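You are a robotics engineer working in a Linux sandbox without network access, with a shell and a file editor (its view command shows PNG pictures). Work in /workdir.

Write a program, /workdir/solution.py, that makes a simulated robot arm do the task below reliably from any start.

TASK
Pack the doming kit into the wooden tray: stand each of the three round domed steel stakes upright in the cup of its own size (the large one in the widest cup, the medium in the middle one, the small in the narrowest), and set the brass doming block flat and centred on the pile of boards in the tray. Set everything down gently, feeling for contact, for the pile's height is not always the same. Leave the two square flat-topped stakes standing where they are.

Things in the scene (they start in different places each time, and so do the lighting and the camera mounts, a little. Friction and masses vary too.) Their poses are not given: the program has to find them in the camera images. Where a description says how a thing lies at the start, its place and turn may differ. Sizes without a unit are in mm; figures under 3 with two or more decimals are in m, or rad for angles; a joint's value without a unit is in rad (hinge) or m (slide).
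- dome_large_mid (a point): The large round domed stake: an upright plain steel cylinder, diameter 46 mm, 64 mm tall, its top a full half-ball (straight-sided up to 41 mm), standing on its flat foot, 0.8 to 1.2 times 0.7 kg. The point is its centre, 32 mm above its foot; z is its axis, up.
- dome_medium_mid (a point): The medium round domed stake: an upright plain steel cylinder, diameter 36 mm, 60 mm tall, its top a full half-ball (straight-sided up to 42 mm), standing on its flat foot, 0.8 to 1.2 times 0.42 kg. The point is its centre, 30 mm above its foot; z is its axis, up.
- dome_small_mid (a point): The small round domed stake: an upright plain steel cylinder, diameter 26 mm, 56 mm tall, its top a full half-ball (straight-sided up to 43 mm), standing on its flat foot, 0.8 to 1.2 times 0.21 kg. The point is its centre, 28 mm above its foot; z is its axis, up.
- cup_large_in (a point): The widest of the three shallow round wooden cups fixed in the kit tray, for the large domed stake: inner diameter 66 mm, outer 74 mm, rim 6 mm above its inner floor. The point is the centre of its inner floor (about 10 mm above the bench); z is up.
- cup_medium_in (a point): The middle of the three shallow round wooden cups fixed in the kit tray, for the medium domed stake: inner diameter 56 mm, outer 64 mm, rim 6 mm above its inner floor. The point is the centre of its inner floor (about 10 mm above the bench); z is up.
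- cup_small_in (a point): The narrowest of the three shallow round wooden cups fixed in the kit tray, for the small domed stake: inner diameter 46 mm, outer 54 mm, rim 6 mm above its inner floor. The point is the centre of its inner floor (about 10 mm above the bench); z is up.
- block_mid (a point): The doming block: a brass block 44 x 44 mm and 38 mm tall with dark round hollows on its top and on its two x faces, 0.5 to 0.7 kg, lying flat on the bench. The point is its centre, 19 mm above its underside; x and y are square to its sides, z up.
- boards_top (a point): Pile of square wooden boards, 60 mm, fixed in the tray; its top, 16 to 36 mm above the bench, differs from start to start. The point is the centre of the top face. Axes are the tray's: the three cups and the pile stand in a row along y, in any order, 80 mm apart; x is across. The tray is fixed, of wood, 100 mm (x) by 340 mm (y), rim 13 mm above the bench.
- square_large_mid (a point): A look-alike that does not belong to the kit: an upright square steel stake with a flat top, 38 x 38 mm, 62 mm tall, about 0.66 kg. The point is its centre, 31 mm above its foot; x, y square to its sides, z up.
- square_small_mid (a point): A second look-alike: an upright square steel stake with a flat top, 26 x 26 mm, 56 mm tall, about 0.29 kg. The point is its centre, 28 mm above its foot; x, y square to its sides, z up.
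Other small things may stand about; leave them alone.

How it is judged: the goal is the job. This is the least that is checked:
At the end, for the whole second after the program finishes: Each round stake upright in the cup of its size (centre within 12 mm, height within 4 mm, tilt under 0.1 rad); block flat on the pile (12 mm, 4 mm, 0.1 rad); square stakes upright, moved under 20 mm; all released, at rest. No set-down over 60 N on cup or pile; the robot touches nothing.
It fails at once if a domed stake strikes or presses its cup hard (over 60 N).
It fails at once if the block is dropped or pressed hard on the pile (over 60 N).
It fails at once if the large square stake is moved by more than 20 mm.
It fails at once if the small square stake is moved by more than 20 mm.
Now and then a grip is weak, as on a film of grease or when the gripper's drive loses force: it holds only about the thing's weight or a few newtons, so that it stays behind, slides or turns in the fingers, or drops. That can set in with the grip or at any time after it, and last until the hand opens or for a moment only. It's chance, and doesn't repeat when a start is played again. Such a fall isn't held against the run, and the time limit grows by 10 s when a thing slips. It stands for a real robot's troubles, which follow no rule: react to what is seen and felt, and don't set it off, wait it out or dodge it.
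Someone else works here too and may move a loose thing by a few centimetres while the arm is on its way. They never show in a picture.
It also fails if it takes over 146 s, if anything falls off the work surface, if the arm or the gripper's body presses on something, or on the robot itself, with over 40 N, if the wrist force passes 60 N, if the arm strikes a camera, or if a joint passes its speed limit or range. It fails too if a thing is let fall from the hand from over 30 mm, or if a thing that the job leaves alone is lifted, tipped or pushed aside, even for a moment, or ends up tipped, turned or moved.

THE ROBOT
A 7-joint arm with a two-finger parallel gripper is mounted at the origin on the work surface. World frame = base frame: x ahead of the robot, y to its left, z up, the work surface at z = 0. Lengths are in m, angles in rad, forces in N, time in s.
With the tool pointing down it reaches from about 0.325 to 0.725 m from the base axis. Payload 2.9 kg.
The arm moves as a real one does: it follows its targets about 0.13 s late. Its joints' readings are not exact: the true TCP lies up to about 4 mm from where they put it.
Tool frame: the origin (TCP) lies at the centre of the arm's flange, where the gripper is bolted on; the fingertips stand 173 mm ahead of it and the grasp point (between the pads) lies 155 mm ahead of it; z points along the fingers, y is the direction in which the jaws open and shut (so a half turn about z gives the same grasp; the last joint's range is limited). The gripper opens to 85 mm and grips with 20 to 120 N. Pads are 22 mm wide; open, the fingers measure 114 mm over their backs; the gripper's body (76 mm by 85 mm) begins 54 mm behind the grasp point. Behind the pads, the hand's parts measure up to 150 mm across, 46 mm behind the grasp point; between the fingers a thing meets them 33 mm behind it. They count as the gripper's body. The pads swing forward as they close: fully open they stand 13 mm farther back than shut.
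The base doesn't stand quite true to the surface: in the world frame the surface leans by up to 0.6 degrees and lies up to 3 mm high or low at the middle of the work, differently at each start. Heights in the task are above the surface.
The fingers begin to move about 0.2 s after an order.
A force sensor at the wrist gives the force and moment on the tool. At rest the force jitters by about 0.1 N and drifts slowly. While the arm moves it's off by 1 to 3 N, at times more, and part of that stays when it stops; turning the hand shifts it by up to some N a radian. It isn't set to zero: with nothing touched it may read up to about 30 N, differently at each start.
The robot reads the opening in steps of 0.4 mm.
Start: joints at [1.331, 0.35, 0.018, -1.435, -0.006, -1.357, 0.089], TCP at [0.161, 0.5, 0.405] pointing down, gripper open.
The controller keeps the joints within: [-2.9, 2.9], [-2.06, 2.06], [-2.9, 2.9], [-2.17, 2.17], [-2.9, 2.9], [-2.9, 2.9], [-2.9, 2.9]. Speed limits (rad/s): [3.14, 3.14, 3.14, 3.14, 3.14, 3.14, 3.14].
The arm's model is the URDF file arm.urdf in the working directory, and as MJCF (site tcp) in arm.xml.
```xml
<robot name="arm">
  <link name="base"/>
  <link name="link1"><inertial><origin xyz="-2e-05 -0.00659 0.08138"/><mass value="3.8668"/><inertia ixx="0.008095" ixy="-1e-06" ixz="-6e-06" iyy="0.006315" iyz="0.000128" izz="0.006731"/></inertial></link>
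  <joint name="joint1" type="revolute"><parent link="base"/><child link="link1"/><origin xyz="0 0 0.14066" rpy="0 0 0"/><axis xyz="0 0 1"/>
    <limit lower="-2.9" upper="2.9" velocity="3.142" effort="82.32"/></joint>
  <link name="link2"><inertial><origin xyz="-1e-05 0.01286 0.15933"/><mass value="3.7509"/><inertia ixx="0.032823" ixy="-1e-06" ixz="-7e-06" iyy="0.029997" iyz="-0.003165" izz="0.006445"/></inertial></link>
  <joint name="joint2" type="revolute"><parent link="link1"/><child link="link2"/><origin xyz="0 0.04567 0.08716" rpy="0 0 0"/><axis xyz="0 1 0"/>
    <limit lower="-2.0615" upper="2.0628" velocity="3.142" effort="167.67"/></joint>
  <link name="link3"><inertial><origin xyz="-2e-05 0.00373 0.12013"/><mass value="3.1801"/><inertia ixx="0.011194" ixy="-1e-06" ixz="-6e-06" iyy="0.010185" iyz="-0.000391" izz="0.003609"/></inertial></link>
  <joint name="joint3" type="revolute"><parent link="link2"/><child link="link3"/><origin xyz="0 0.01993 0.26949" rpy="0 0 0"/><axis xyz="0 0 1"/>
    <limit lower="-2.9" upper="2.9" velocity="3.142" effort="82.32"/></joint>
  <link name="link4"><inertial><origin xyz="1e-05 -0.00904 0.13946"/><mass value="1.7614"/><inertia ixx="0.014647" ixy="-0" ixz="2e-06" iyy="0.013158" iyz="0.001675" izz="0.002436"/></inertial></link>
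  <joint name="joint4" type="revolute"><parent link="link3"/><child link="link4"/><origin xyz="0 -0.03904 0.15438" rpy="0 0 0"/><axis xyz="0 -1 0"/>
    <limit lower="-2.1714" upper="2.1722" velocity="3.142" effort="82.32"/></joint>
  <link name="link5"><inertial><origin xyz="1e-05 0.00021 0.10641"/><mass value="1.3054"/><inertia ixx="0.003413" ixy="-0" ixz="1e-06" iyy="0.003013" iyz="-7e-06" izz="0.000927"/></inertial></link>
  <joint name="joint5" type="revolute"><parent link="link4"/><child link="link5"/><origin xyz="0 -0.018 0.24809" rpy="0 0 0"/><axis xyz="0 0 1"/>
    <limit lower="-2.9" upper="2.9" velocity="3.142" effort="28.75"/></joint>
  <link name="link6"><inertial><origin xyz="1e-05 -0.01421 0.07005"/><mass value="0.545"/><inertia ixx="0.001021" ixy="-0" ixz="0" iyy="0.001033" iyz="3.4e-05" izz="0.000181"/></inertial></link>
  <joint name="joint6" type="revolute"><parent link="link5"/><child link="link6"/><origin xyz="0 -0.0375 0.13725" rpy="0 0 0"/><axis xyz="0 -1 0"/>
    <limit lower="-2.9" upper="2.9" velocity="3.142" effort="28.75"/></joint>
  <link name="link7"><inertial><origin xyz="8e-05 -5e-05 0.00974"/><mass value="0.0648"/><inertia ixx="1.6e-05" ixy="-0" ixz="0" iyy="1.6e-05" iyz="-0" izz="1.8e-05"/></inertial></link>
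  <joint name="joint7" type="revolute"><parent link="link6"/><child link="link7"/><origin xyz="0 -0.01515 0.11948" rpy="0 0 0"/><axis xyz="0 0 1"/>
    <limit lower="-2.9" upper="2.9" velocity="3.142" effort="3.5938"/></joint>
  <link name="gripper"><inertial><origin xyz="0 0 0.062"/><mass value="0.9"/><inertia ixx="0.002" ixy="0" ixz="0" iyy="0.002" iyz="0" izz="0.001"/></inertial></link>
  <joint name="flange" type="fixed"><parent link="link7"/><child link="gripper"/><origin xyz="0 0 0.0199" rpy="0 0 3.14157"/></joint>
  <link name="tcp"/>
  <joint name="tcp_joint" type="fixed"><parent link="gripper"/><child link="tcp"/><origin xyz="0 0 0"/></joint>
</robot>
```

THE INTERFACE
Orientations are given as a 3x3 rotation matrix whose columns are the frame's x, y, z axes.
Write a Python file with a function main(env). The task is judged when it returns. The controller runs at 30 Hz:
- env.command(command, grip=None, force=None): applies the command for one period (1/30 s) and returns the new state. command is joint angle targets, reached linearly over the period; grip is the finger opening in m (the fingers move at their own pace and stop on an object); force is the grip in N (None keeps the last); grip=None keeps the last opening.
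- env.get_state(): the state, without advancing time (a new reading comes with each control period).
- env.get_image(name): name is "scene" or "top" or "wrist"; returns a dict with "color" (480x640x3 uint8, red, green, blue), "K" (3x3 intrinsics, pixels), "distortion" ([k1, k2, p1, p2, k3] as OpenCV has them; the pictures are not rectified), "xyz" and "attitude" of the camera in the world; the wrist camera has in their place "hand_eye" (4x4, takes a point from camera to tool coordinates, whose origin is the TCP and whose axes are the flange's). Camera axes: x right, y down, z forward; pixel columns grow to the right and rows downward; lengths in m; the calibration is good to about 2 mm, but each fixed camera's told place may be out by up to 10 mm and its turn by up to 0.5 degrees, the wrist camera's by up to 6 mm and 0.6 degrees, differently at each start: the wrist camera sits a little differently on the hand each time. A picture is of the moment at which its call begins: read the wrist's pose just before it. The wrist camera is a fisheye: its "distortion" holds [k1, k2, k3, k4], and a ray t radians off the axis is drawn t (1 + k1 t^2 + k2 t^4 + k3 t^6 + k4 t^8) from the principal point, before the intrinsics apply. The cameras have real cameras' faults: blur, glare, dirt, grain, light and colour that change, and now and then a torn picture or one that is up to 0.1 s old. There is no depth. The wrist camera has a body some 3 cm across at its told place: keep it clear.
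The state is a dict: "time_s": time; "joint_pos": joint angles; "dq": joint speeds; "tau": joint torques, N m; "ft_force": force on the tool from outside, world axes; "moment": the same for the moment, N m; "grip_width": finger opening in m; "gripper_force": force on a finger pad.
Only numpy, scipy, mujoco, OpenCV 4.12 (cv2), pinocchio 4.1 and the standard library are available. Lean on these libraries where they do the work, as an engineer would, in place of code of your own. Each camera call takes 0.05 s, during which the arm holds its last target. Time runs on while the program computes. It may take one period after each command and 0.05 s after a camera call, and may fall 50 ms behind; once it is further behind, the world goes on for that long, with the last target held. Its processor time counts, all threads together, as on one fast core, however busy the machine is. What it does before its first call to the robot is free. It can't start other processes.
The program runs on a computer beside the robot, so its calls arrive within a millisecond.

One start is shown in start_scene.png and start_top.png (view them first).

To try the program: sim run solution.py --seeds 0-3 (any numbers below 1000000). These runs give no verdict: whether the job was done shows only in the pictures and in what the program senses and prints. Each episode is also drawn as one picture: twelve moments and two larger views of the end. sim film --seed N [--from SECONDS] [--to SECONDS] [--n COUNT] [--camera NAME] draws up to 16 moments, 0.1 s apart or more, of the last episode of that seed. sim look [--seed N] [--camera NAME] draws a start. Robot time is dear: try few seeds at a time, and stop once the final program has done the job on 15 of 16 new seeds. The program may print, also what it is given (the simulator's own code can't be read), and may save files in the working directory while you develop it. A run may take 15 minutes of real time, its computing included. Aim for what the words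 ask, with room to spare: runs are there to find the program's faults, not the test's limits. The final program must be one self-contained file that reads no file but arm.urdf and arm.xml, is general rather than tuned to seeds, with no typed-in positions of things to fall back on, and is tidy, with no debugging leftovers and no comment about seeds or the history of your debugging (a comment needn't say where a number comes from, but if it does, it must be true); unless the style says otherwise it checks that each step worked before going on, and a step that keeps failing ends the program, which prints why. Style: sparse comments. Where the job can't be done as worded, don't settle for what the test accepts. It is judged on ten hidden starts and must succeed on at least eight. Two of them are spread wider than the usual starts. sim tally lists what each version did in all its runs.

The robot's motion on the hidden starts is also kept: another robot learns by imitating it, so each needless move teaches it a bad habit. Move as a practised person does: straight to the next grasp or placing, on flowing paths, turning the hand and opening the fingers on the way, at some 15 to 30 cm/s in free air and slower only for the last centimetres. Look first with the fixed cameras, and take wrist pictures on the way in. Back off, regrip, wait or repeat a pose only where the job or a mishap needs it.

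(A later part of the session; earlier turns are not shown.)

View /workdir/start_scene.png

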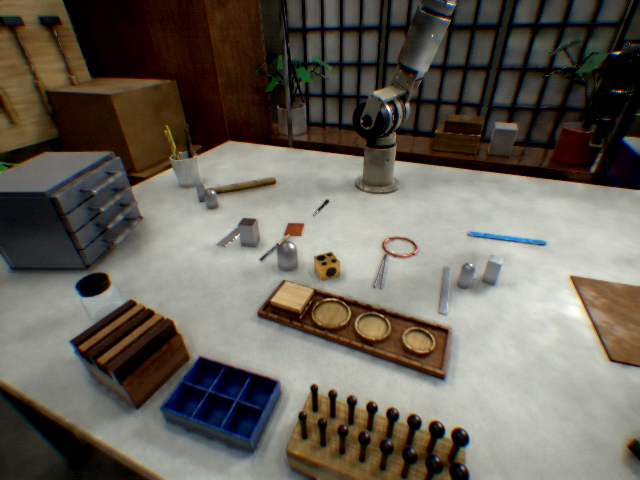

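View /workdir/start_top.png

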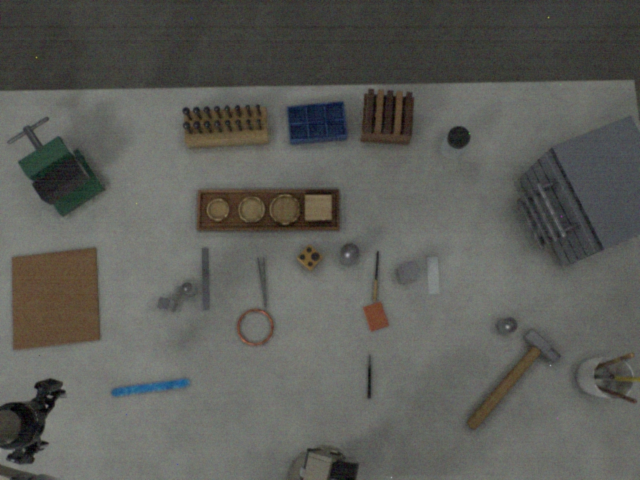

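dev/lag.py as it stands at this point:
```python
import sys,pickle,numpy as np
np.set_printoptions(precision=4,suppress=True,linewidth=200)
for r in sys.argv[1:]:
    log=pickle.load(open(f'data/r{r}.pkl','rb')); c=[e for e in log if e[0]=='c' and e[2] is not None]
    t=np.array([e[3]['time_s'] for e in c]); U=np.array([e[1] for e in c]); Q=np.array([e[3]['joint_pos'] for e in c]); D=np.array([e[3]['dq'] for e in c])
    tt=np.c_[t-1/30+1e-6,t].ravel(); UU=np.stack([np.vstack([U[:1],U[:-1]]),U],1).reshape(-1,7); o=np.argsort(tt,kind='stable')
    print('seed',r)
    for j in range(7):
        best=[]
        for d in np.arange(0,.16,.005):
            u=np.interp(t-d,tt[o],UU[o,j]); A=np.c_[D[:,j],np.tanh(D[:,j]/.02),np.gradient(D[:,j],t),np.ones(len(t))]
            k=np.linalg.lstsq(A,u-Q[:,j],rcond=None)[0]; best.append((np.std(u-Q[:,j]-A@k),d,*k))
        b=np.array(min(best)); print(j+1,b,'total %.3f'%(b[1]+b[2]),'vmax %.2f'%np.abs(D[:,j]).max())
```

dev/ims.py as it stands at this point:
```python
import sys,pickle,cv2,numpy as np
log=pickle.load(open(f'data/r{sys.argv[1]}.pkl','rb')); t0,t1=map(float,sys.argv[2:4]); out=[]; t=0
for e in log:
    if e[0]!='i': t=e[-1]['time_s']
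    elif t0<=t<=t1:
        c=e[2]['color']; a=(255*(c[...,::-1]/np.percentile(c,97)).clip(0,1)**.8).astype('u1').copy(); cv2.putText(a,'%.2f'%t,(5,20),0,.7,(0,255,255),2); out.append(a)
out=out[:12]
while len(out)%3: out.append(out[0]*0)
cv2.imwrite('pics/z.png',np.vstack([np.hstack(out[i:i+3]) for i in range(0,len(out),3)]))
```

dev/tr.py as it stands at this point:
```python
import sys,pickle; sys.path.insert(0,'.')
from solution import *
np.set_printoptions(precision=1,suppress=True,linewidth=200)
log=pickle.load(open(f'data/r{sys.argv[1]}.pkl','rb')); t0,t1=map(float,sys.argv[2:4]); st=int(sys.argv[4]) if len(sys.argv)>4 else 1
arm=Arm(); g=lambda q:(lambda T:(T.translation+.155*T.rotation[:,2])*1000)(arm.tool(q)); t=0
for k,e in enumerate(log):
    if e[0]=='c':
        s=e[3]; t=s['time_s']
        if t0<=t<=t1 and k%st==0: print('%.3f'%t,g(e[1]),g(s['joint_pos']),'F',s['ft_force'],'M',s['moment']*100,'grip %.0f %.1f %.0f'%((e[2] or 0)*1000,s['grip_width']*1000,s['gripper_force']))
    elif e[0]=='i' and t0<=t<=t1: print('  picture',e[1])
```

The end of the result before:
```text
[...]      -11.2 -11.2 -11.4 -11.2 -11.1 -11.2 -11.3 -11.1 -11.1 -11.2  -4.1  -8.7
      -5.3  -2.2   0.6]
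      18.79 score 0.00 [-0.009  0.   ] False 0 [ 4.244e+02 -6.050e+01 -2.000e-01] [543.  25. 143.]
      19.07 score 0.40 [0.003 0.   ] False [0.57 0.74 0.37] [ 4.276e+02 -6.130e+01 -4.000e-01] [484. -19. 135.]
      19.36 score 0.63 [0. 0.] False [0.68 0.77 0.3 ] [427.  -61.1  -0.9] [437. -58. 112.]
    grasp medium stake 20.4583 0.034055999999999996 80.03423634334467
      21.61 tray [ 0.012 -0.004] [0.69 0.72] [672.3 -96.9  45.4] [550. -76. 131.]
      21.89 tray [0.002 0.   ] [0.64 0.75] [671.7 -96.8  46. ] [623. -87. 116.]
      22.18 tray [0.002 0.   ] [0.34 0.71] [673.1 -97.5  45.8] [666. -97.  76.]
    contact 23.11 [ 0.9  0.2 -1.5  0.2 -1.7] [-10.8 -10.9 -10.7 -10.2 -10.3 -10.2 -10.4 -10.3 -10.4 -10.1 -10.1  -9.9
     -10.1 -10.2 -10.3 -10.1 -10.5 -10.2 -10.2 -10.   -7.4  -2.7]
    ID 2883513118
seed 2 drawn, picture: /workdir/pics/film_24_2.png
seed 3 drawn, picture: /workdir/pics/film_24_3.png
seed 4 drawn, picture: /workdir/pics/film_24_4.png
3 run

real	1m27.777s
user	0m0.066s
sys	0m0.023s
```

View /workdir/pics/film_24_3.png

```bash
cd /workdir; python dev/lag.py 2 3 4; python dev/ims.py 4 15 27; python dev/tr.py 2 3.2 7.6 | cut -c1-150
```

View /workdir/pics/z.png

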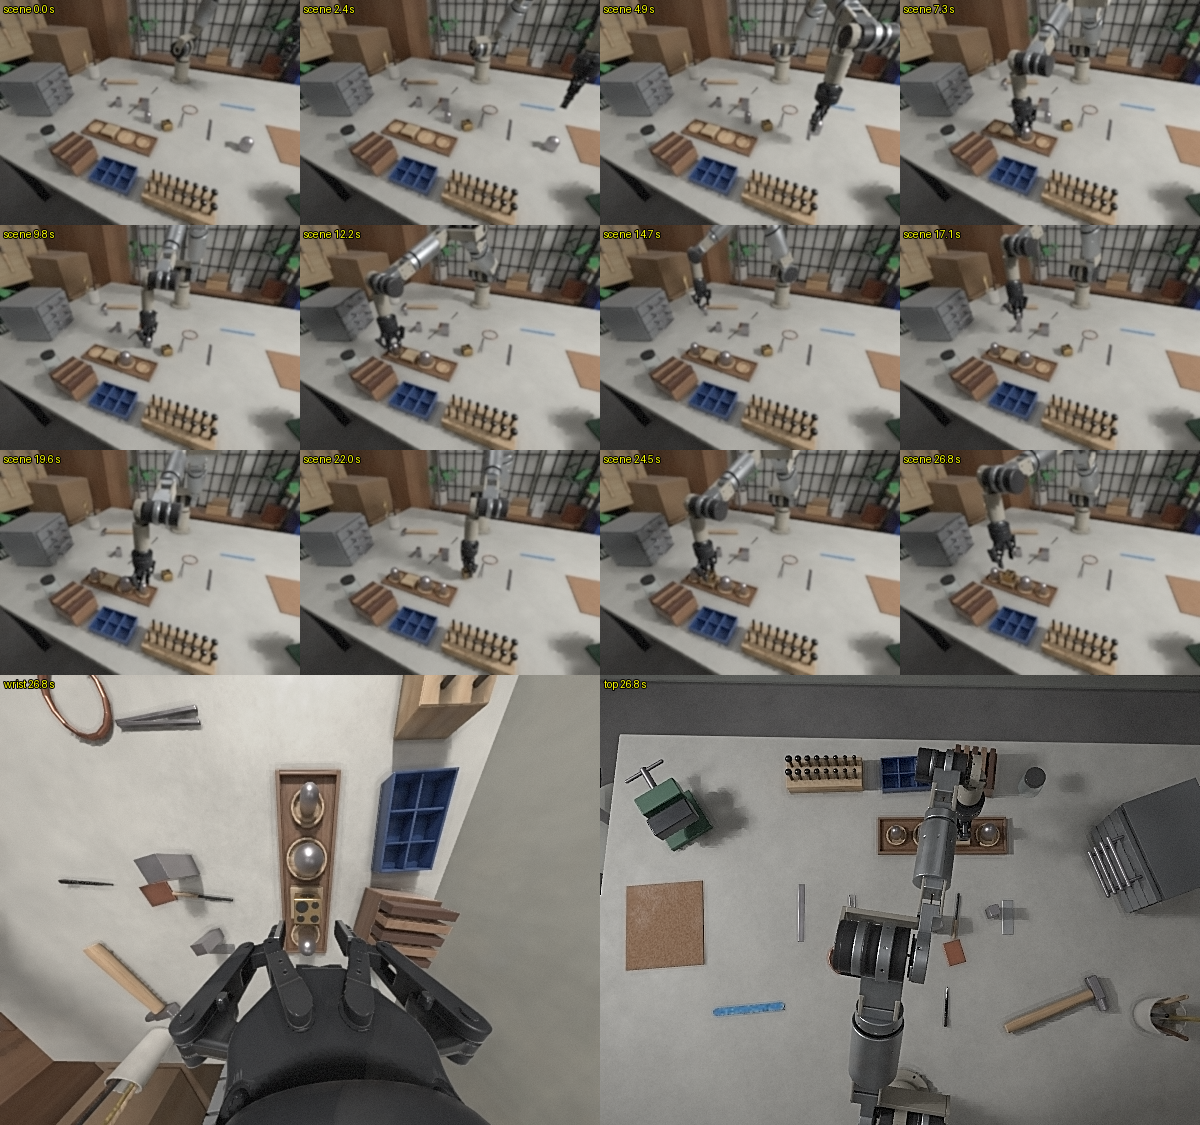

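```text
seed 2
1 [ 0.0032  0.11    0.0154 -0.0002  0.0022  0.0001] total 0.125 vmax 0.56
2 [ 0.0028  0.14   -0.0119  0.0026  0.0009  0.0008] total 0.128 vmax 0.50
3 [0.002  0.125  0.0006 0.0011 0.0011 0.0002] total 0.126 vmax 0.32
4 [ 0.0029  0.055   0.0742  0.002   0.001  -0.    ] total 0.129 vmax 0.75
5 [ 0.0019  0.155  -0.0188  0.0015  0.0004  0.    ] total 0.136 vmax 0.25
6 [ 0.003   0.14   -0.0172  0.0017  0.0004  0.0003] total 0.123 vmax 0.63
7 [ 0.0021  0.05    0.0653 -0.0007  0.001  -0.0007] total 0.115 vmax 0.62
seed 3
1 [0.0031 0.11   0.0127 0.001  0.0023 0.0005] total 0.123 vmax 0.57
2 [ 0.0031  0.055   0.0657  0.0028  0.0022 -0.0002] total 0.121 vmax 0.63
3 [ 0.0018  0.14   -0.0004  0.0005  0.0015  0.0004] total 0.140 vmax 0.29
4 [0.003  0.05   0.0801 0.0023 0.0007 0.0004] total 0.130 vmax 0.99
5 [ 0.0019  0.155  -0.021   0.0012  0.0008 -0.0005] total 0.134 vmax 0.10
6 [ 0.0034  0.125   0.002   0.0015  0.0002 -0.0001] total 0.127 vmax 0.67
7 [ 0.003   0.045   0.0711 -0.0005  0.0019 -0.0004] total 0.116 vmax 1.01
seed 4
1 [ 0.0034  0.14   -0.0175  0.0024  0.0026  0.0003] total 0.123 vmax 0.56
2 [ 0.0032  0.05    0.0684  0.0032  0.0018 -0.0004] total 0.118 vmax 0.65
3 [0.0013 0.09   0.0383 0.001  0.0008 0.0001] total 0.128 vmax 0.19
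4 [0.0029 0.05   0.0785 0.0025 0.0005 0.0003] total 0.129 vmax 1.05
5 [ 0.0017  0.155  -0.0553  0.0027  0.0005  0.0001] total 0.100 vmax 0.13
6 [ 0.0038  0.145  -0.0187  0.001  -0.0002 -0.    ] total 0.126 vmax 0.61
7 [0.002  0.05   0.0639 0.0006 0.0009 0.0002] total 0.114 vmax 0.57
3.225 [353.1 415.7  37.9] [353.4 415.6  38.2] F [ -0.6  -7.  -26. ] M [20.9 36.7 -9.6] grip 0 42.8 0
3.258 [353.1 415.7  37.9] [353.4 415.6  38.1] F [ -0.5  -6.9 -26.2] M [ 21.6  35.5 -10.1] grip 0 38.0 0
3.292 [353.1 415.7  37.9] [353.6 415.6  38.6] F [ -1.9  -8.9 -22. ] M [-15.7  61.8  -9.8] grip 0 33.7 80
3.325 [353.1 415.7  37.9] [353.7 415.9  38.5] F [ -0.5  -6.9 -14.8] M [ 12.2  41.8 -10.1] grip 0 33.7 80
3.358 [353.1 415.7  37.9] [353.7 415.9  38.6] F [ -0.2  -7.2 -21.1] M [ 22.8  29.8 -10.2] grip 0 33.7 80
3.392 [353.1 415.7  38.7] [353.7 415.9  38.6] F [ -0.2  -6.9 -17.2] M [ 22.1  36.4 -10.4] grip 0 33.7 80
3.425 [353.1 415.7  40.2] [353.7 415.9  38.5] F [ -0.4  -7.1 -17.3] M [ 17.6  39.7 -10.2] grip 0 33.7 80
3.458 [353.1 415.7  42.6] [353.7 415.9  38.6] F [ -0.1  -6.9 -19.2] M [22.9 33.5 -9.5] grip 0 33.7 80
3.492 [353.1 415.7  45.7] [353.7 415.9  38.6] F [ -0.4  -6.9 -17.8] M [20.2 38.5 -9.5] grip 0 33.7 80
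3.525 [353.1 415.7  49.6] [353.7 415.9  38.6] F [  0.   -6.9 -19. ] M [20.4 34.5 -9.9] grip 0 33.7 80
3.558 [353.1 415.7  54.2] [353.4 415.6  38.7] F [  1.6  -4.9 -30. ] M [44.6 13.8 -9.8] grip 0 33.7 80
3.592 [353.1 415.7  59.4] [351.7 414.   39.1] F [ -0.2  -7.5 -32.4] M [16.  33.5 -8.9] grip 0 33.7 80
3.625 [353.7 414.9  64.2] [350.  412.3  41.2] F [ -1.2  -7.7 -32.5] M [ 20.   40.7 -10.3] grip 0 33.7 80
3.658 [355.1 413.1  69. ] [349.  411.1  44.8] F [ -2.5  -8.7 -32.4] M [  6.4  53.6 -10.5] grip 0 33.7 80
3.692 [357.3 410.2  73.9] [349.1 411.4  49.5] F [ -1.2  -7.5 -31.3] M [ 19.2  39.9 -10.4] grip 0 33.7 80
3.725 [360.4 406.1  78.7] [349.8 412.2  55.1] F [ -1.2  -7.2 -30.5] M [23.4 36.4 -9.9] grip 0 33.7 80
3.758 [364.3 401.1  83.1] [350.6 413.   60.9] F [ -1.   -6.4 -30.2] M [ 22.3  35.5 -10.6] grip 0 33.7 80
3.792 [368.8 395.2  87.2] [351.3 413.6  66.7] F [ -4.3  -2.8 -30. ] M [65.8 73.5 -9.7] grip 0 33.7 80
3.825 [373.7 388.7  91. ] [353.6 411.5  72.2] F [ -2.9  -3.5 -29.7] M [ 53.5  58.4 -10.1] grip 0 33.7 80
3.858 [378.8 382.1  94.2] [357.9 406.9  77.4] F [ -1.1  -6.  -28.7] M [ 31.9  38.7 -10.6] grip 0 33.7 80
3.892 [383.9 375.3  97.1] [362.5 401.4  81.9] F [ -0.5  -6.2 -29.4] M [22.3 32.3 -9.6] grip 0 33.7 80
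3.925 [389.2 368.5  99.7] [367.  395.8  85.8] F [ -0.8  -5.9 -29.6] M [ 23.2  38.9 -10.4] grip 0 33.7 80
3.958 [394.4 361.6 102. ] [371.6 390.2  89.4] F [ -1.   -5.9 -30.1] M [ 26.9  44.  -10.2] grip 0 33.7 80
3.992 [399.7 354.7 104. ] [376.7 384.1  92.8] F [ -0.6  -5.3 -30.2] M [28.  40.5 -9.5] grip 0 33.7 80
4.025 [405.1 347.7 105.9] [382.2 377.5  95.8] F [ -0.2  -6.4 -30.6] M [ 25.4  38.6 -10. ] grip 0 33.7 80
4.058 [410.4 340.7 107.6] [387.8 370.6  98.5] F [  0.4  -6.5 -31.2] M [22.5 36.9 -9.3] grip 0 33.7 80
4.092 [415.8 333.7 109.1] [393.4 363.5 100.8] F [ -0.   -7.2 -30.5] M [22.  34.9 -9.8] grip 0 33.7 80
4.125 [421.2 326.6 110.5] [398.9 356.4 102.8] F [ -1.3  -6.9 -30. ] M [ 21.2  34.7 -10.4] grip 0 33.7 80
4.158 [426.6 319.6 111.8] [404.3 349.2 104.6] F [ -2.   -6.2 -29.7] M [21.8 35.8 -9.7] grip 0 33.7 80
4.192 [432.  312.5 113. ] [409.5 342.  106.1] F [ -0.9  -6.1 -29.9] M [ 21.4  35.5 -10. ] grip 0 33.7 80
4.225 [437.4 305.4 114. ] [414.8 334.7 107.4] F [ -0.9  -6.6 -30.4] M [17.3 40.3 -9.7] grip 0 33.7 80
4.258 [442.8 298.3 114.9] [420.2 327.7 108.8] F [  0.3  -6.7 -30.3] M [19.7 39.1 -9.9] grip 0 33.7 80
4.292 [448.2 291.2 115.8] [425.7 320.6 110.1] F [ -0.4  -6.2 -30.6] M [ 20.6  37.5 -10.3] grip 0 33.7 80
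4.325 [453.6 284.1 116.5] [431.2 313.6 111.2] F [  0.   -6.8 -30.4] M [ 21.   37.2 -10. ] grip 0 33.7 80
4.358 [459.1 277.  117.2] [436.7 306.6 112.2] F [ -1.6  -6.9 -30.7] M [ 20.   37.3 -10.3] grip 0 33.7 80
4.392 [464.5 269.9 117.7] [442.2 299.5 113.1] F [ -1.7  -6.9 -30.6] M [19.7 36.7 -9.8] grip 0 33.7 80
4.425 [470.  262.7 118.2] [447.6 292.4 114.1] F [ -1.5  -6.6 -31.1] M [ 21.4  37.3 -10.4] grip 0 33.7 80
4.458 [475.4 255.6 118.6] [453.1 285.3 115.2] F [ -1.4  -6.1 -30.4] M [ 19.1  39.6 -10. ] grip 0 33.7 80
4.492 [480.8 248.5 118.9] [458.7 278.3 116.5] F [ -1.7  -5.8 -30. ] M [20.  38.  -9.2] grip 0 33.7 80
4.525 [486.3 241.4 119.1] [464.4 271.3 117.8] F [ -1.8  -6.4 -30.1] M [ 19.7  37.7 -10.1] grip 0 33.7 80
4.558 [491.7 234.2 119.3] [470.1 264.2 119.4] F [ -0.4  -6.3 -30.8] M [18.2 39.6 -9.5] grip 0 33.7 80
4.592 [497.2 227.1 119.4] [475.9 257.1 120.7] F [ -0.6  -6.6 -29.6] M [18.7 38.6 -9.6] grip 0 33.7 80
4.625 [502.6 220.  119.4] [481.6 250.  121.5] F [ -0.8  -7.2 -29.4] M [ 20.7  35.4 -10.5] grip 0 33.7 80
4.658 [508.1 212.8 119.3] [487.2 242.7 121.9] F [ -0.7  -6.4 -29.5] M [ 20.1  37.8 -10.1] grip 0 33.7 80
4.692 [513.5 205.7 119.1] [492.7 235.3 122.2] F [ -0.8  -6.9 -29.3] M [18.1 39.3 -9.9] grip 0 33.7 80
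4.725 [519.  198.6 118.8] [498.2 227.9 122.3] F [ -0.2  -6.7 -29.9] M [ 18.   38.7 -10.2] grip 0 33.7 80
4.758 [524.4 191.5 118.5] [503.8 220.5 122.3] F [ -0.2  -6.5 -30.1] M [17.5 38.4 -9.9] grip 0 33.7 80
4.792 [529.9 184.3 118.1] [509.3 213.2 122.2] F [ -0.   -6.2 -30.5] M [ 15.4  38.  -10.2] grip 0 33.7 80
4.825 [535.3 177.2 117.5] [514.7 206.2 122.1] F [ -0.4  -6.  -30.6] M [ 16.1  38.2 -10. ] grip 0 33.7 80
4.858 [540.7 170.1 116.9] [520.1 199.2 121.8] F [ -0.1  -6.7 -31. ] M [16.3 38.6 -9.8] grip 0 33.7 80
4.892 [546.2 163.  116.2] [525.5 192.3 121.4] F [ -0.7  -7.2 -30.2] M [ 17.3  39.2 -10.1] grip 0 33.7 80
4.925 [555.6 150.6 114.6] [531.  185.3 120.9] F [ -1.5  -6.9 -30.8] M [ 18.5  39.2 -10.6] grip 0 33.7 80
  picture wrist
5.008 [565.1 138.  112.4] [545.4 166.4 119.1] F [ -0.2  -7.8 -31.9] M [10.7 34.7 -9.5] grip 0 33.7 80
5.042 [570.5 130.9 111. ] [550.8 158.4 118.4] F [ -2.   -6.8 -30.7] M [ 15.5  38.6 -10.6] grip 0 33.7 80
5.075 [575.8 123.8 109.4] [555.7 150.3 117.8] F [ -0.4  -7.  -30.3] M [ 11.3  38.9 -10.1] grip 0 33.7 80
5.108 [581.2 116.7 107.6] [560.7 142.7 116.6] F [ -1.   -8.  -31.3] M [ 12.3  44.5 -10.3] grip 0 33.7 80
5.142 [586.5 109.7 105.7] [566.2 135.5 115.1] F [ -1.1  -7.3 -30.7] M [15.6 37.1 -9.8] grip 0 33.7 80
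5.175 [591.8 102.7 103.5] [571.7 128.4 113.6] F [ -0.8  -7.1 -30.9] M [ 15.2  38.2 -10.1] grip 0 33.7 80
5.208 [600.9  90.7  98.8] [577.1 121.3 111.9] F [ -0.6  -7.2 -31.3] M [ 16.   37.5 -10.1] grip 0 33.7 80
  picture wrist
5.292 [608.6  80.7  93.5] [591.9 104.5 106.3] F [  1.7  -5.6 -32.6] M [23.1  9.5 -9.2] grip 0 33.7 80
5.325 [612.5  75.7  90.1] [596.2  97.6 104.2] F [ -0.4  -6.4 -31.3] M [ 15.8  38.5 -10.1] grip 0 33.7 80
5.358 [615.8  71.4  86.4] [600.1  90.6 102.1] F [ -2.5  -6.9 -28.6] M [  6.   62.7 -10.4] grip 0 33.7 80
5.392 [618.4  68.   82.7] [604.7  84.1  99. ] F [ -0.8  -5.7 -30.1] M [ 14.4  36.4 -10.1] grip 0 33.7 80
5.425 [620.4  65.5  78.8] [609.1  77.7  95.6] F [ -0.5  -7.  -30.4] M [ 4.3 33.6 -9.8] grip 0 33.7 80
5.458 [621.7  63.7  74.8] [612.5  72.   92.1] F [ -0.   -8.9 -30.4] M [ -5.3  28.4 -10.2] grip 0 33.7 80
5.492 [622.6  62.7  66. ] [615.2  67.9  88.5] F [ -1.   -8.  -29.8] M [ -1.8  37.2 -10.9] grip 0 33.7 80
  picture wrist
5.575 [622.6  62.8  60.2] [620.4  62.7  76.7] F [  0.5  -6.8 -31.2] M [ 7.4 19.5 -9.8] grip 0 33.7 80
5.608 [622.6  62.9  56.9] [620.5  61.9  72.3] F [ -0.9  -7.2 -31.6] M [ 6.6 38.6 -9.4] grip 0 33.7 80
5.642 [622.6  63.   54.5] [620.7  61.7  68.7] F [ -2.1  -7.  -30.1] M [ 6.9 57.4 -9.9] grip 0 33.7 80
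5.675 [622.6  63.   52.6] [621.8  62.2  65.2] F [ -0.5  -7.  -31. ] M [ 14.7  40.9 -10.1] grip 0 33.7 80
5.708 [622.6  63.   51.5] [623.3  62.8  62.1] F [  0.3  -7.1 -31.1] M [ 12.8  34.4 -10.7] grip 0 33.7 80
5.742 [622.6  63.1  50.7] [624.5  63.5  59.6] F [ -0.1  -6.7 -30.9] M [ 19.5  36.4 -10.5] grip 0 33.7 80
5.775 [622.6  63.1  50.1] [625.5  64.   57.6] F [ -0.1  -7.  -30.1] M [ 15.3  34.3 -10. ] grip 0 33.7 80
5.808 [622.6  63.1  49.5] [625.7  64.5  55.9] F [  0.1  -6.7 -30.8] M [14.8 30.8 -9.8] grip 0 33.7 80
5.842 [622.6  63.1  48.9] [625.4  64.8  54.4] F [ -0.7  -6.7 -30.3] M [ 15.8  37.8 -10.2] grip 0 33.7 80
5.875 [622.6  63.1  48.3] [625.   65.1  53. ] F [ -0.5  -7.3 -30.5] M [ 13.5  38.7 -10.3] grip 0 33.7 80
5.908 [622.6  63.1  47.7] [624.6  65.5  51.9] F [ -0.6  -7.  -30.4] M [ 15.6  39.5 -10. ] grip 0 33.7 80
5.942 [622.6  63.1  47.1] [624.2  66.   51. ] F [ -0.9  -6.8 -30.5] M [14.4 39.4 -9.7] grip 0 33.7 80
5.975 [622.6  63.1  46.5] [624.   66.4  50.1] F [ -0.8  -6.6 -30.5] M [14.7 38.7 -9.9] grip 0 33.7 80
6.008 [622.6  63.1  45.9] [623.7  67.   49.3] F [ -0.7  -6.8 -30.4] M [ 14.   38.7 -10. ] grip 0 33.7 80
6.042 [622.6  63.1  45.3] [623.4  67.5  48.5] F [ -0.7  -6.5 -30.2] M [ 11.8  39.6 -10.4] grip 0 33.7 80
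6.075 [622.6  63.1  44.7] [623.2  68.   47.7] F [ -1.   -5.3 -30.1] M [31.2 40.1 -9.6] grip 0 33.7 80
6.108 [622.6  63.1  44.1] [623.1  67.5  47. ] F [ -0.6  -6.1 -30.5] M [21.5 38.3 -9.4] grip 0 33.7 80
6.142 [622.6  63.1  43.5] [623.1  66.7  46.6] F [ -1.3  -5.7 -27.1] M [38.  44.9 -9.5] grip 0 33.7 81
6.175 [622.6  63.1  42.9] [623.2  66.2  46.5] F [ -1.   -6.  -23.4] M [40.5 44.1 -9.8] grip 0 33.7 81
6.208 [622.6  63.1  42.3] [623.2  66.2  46.5] F [ -1.1  -5.8 -21.6] M [39.2 43.  -9.1] grip 0 33.7 81
6.242 [622.6  63.1  46.5] [623.2  66.2  46.4] F [ -2.5  -5.  -16.4] M [53.1 71.4 -9.9] grip 0 33.7 81
6.275 [622.6  63.1  46.5] [623.2  66.2  46.4] F [ -2.3  -4.5 -16.6] M [63.1 70.6 -8.6] grip 52 33.7 82
6.308 [622.6  63.1  46.5] [623.2  66.2  46.4] F [ -2.1  -4.6 -17.1] M [56.9 63.7 -8.5] grip 52 33.7 82
6.342 [622.6  63.1  46.5] [623.2  66.2  46.4] F [ -2.   -4.4 -17.1] M [62.5 62.3 -7.7] grip 52 33.7 82
6.375 [622.6  63.1  46.5] [623.2  66.2  46.4] F [ -1.9  -4.4 -17. ] M [61.8 61.2 -7.5] grip 52 33.7 82
6.408 [622.6  63.1  46.5] [623.2  66.2  46.4] F [ -1.9  -4.6 -17.1] M [61.1 61.8 -8.1] grip 52 33.7 82
6.442 [622.6  63.1  46.5] [623.2  66.2  46.4] F [ -1.9  -4.4 -16.9] M [63.6 60.5 -7. ] grip 52 33.7 82
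6.475 [622.6  63.1  46.5] [623.2  65.9  45.8] F [ -0.3  -6.2 -25.9] M [ 15.9  37.9 -10.4] grip 52 37.2 0
6.508 [622.6  63.1  46.5] [623.   65.5  45.6] F [ -1.   -6.6 -27. ] M [ 16.3  40.8 -10.1] grip 52 42.0 0
6.542 [622.6  63.1  46.5] [623.1  65.   46.2] F [ -0.2  -7.  -25.3] M [ 12.5  37.7 -10.3] grip 52 46.7 0
6.575 [622.6  63.1  47.3] [623.3  64.8  46.1] F [ -0.2  -6.9 -25.9] M [ 13.   35.7 -10.8] grip 52 51.1 0
6.608 [622.6  63.1  48.8] [623.1  64.6  45.7] F [ -0.7  -6.7 -27.1] M [15.1 38.3 -9.9] grip 52 51.9 0
6.642 [622.6  63.1  51.2] [622.8  64.4  46.1] F [ -1.1  -6.8 -25.8] M [ 13.3  39.2 -10.1] grip 52 51.9 0
6.675 [622.6  63.1  54.3] [622.6  64.3  46.2] F [ -0.4  -6.8 -25.6] M [13.1 36.2 -9.5] grip 52 51.9 0
6.708 [622.6  63.1  58.2] [621.9  64.2  45.8] F [  0.1  -6.5 -27. ] M [ 14.8  37.6 -10.1] grip 52 51.9 0
6.742 [622.6  63.1  62.8] [620.9  63.9  46.1] F [  0.2  -6.4 -27.3] M [ 15.5  37.4 -10.4] grip 52 51.9 0
6.775 [622.6  63.1  68.3] [619.5  63.6  47.6] F [ -0.4  -6.2 -27.5] M [ 15.5  38.9 -10.4] grip 52 51.9 0
6.808 [622.6  63.1  74.5] [618.5  63.3  50.6] F [  0.   -6.4 -26.8] M [ 14.1  40.7 -10.6] grip 52 51.9 0
6.842 [622.6  63.1  81.5] [618.   63.1  55. ] F [ -0.3  -6.6 -26.9] M [ 14.2  40.7 -10.3] grip 52 51.9 0
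6.875 [622.6  63.1  87.7] [618.3  63.   60.6] F [ -0.4  -7.1 -25.8] M [ 13.5  39.3 -10.5] grip 52 51.9 0
6.908 [622.6  63.1  93.1] [619.1  62.9  67.1] F [ -1.   -6.6 -25.5] M [ 13.9  37.9 -10.4] grip 52 51.9 0
6.942 [622.3  63.3  98.1] [619.7  62.9  73.6] F [ -0.   -6.5 -25.3] M [ 14.3  36.8 -11.3] grip 52 51.9 0
6.975 [621.2  64.1 102.9] [620.1  62.9  79.8] F [ -0.8  -7.2 -25.9] M [ 14.3  36.1 -10.1] grip 52 51.9 0
7.008 [619.   65.7 107.8] [620.3  62.9  85.6] F [ -0.   -6.8 -25.7] M [ 14.6  36.3 -10.8] grip 52 51.9 0
7.042 [615.6  68.1 112.6] [620.3  63.   90.9] F [ -0.5  -5.7 -26. ] M [17.6 37.1 -9.8] grip 56 51.9 0
7.075 [611.1  71.3 117.1] [619.8  62.8  96.1] F [  0.5  -6.3 -26.3] M [ 16.2  32.5 -10.3] grip 56 51.9 0
7.108 [605.7  75.2 121.3] [618.1  62.7 101.5] F [ -0.3  -6.6 -26.5] M [ 13.5  39.8 -10.2] grip 56 51.9 0
7.142 [599.3  79.8 125.1] [617.   62.7 107.7] F [  1.   -6.6 -25.3] M [ 15.1  38.2 -10.2] grip 56 51.9 0
7.175 [592.5  84.7 128.3] [615.3  62.5 113.8] F [  2.1  -8.2 -25.2] M [  3.3  22.2 -10.4] grip 56 51.9 0
7.208 [585.5  89.7 131. ] [611.   62.9 119. ] F [  0.5  -8.6 -25.2] M [  0.2  34.  -10.3] grip 56 51.9 0
7.242 [578.4  94.8 133.3] [605.7  65.9 123.4] F [  0.2  -8.8 -24.7] M [  4.1  35.2 -10.7] grip 56 55.0 0
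7.275 [571.2  99.9 135.2] [599.7  70.7 127.1] F [  0.3  -9.5 -24.3] M [  4.   33.8 -10.7] grip 56 55.8 0
7.308 [564.  105.1 136.8] [592.8  77.5 130. ] F [ -0.1  -8.4 -25.1] M [  5.6  35.4 -10.5] grip 56 55.8 0
7.342 [556.8 110.2 138.1] [585.4  84.9 132.5] F [ -1.4  -6.8 -26. ] M [14.  36.6 -9.8] grip 56 55.8 0
7.375 [549.5 115.4 139.1] [578.1  92.  134.7] F [ -1.   -6.6 -25.3] M [ 14.6  38.4 -10. ] grip 56 55.8 0
7.408 [542.3 120.7 140. ] [570.9  99.1 136.7] F [ -0.5  -7.6 -26. ] M [ 13.8  37.  -10.6] grip 56 55.8 0
7.442 [535.  125.9 140.6] [563.5 106.3 138.3] F [ -0.8  -7.  -25.4] M [ 17.8  39.8 -10.6] grip 56 55.8 0
7.475 [527.6 131.1 141. ] [556.2 112.5 139.7] F [ -0.3  -6.3 -25.4] M [ 22.1  38.7 -10.2] grip 56 55.8 0
7.508 [520.3 136.4 141.3] [549.  117.2 140.7] F [  0.3  -6.9 -26.3] M [ 14.1  37.8 -10.6] grip 56 55.8 0
7.542 [513.  141.6 141.3] [541.8 121.7 141.6] F [ -0.6  -6.7 -25.7] M [ 12.7  38.8 -10.5] grip 56 55.8 0
7.575 [505.7 146.8 141.2] [534.7 126.6 142.3] F [  0.3  -7.3 -25.2] M [ 13.5  37.9 -10.5] grip 56 55.8 0
```

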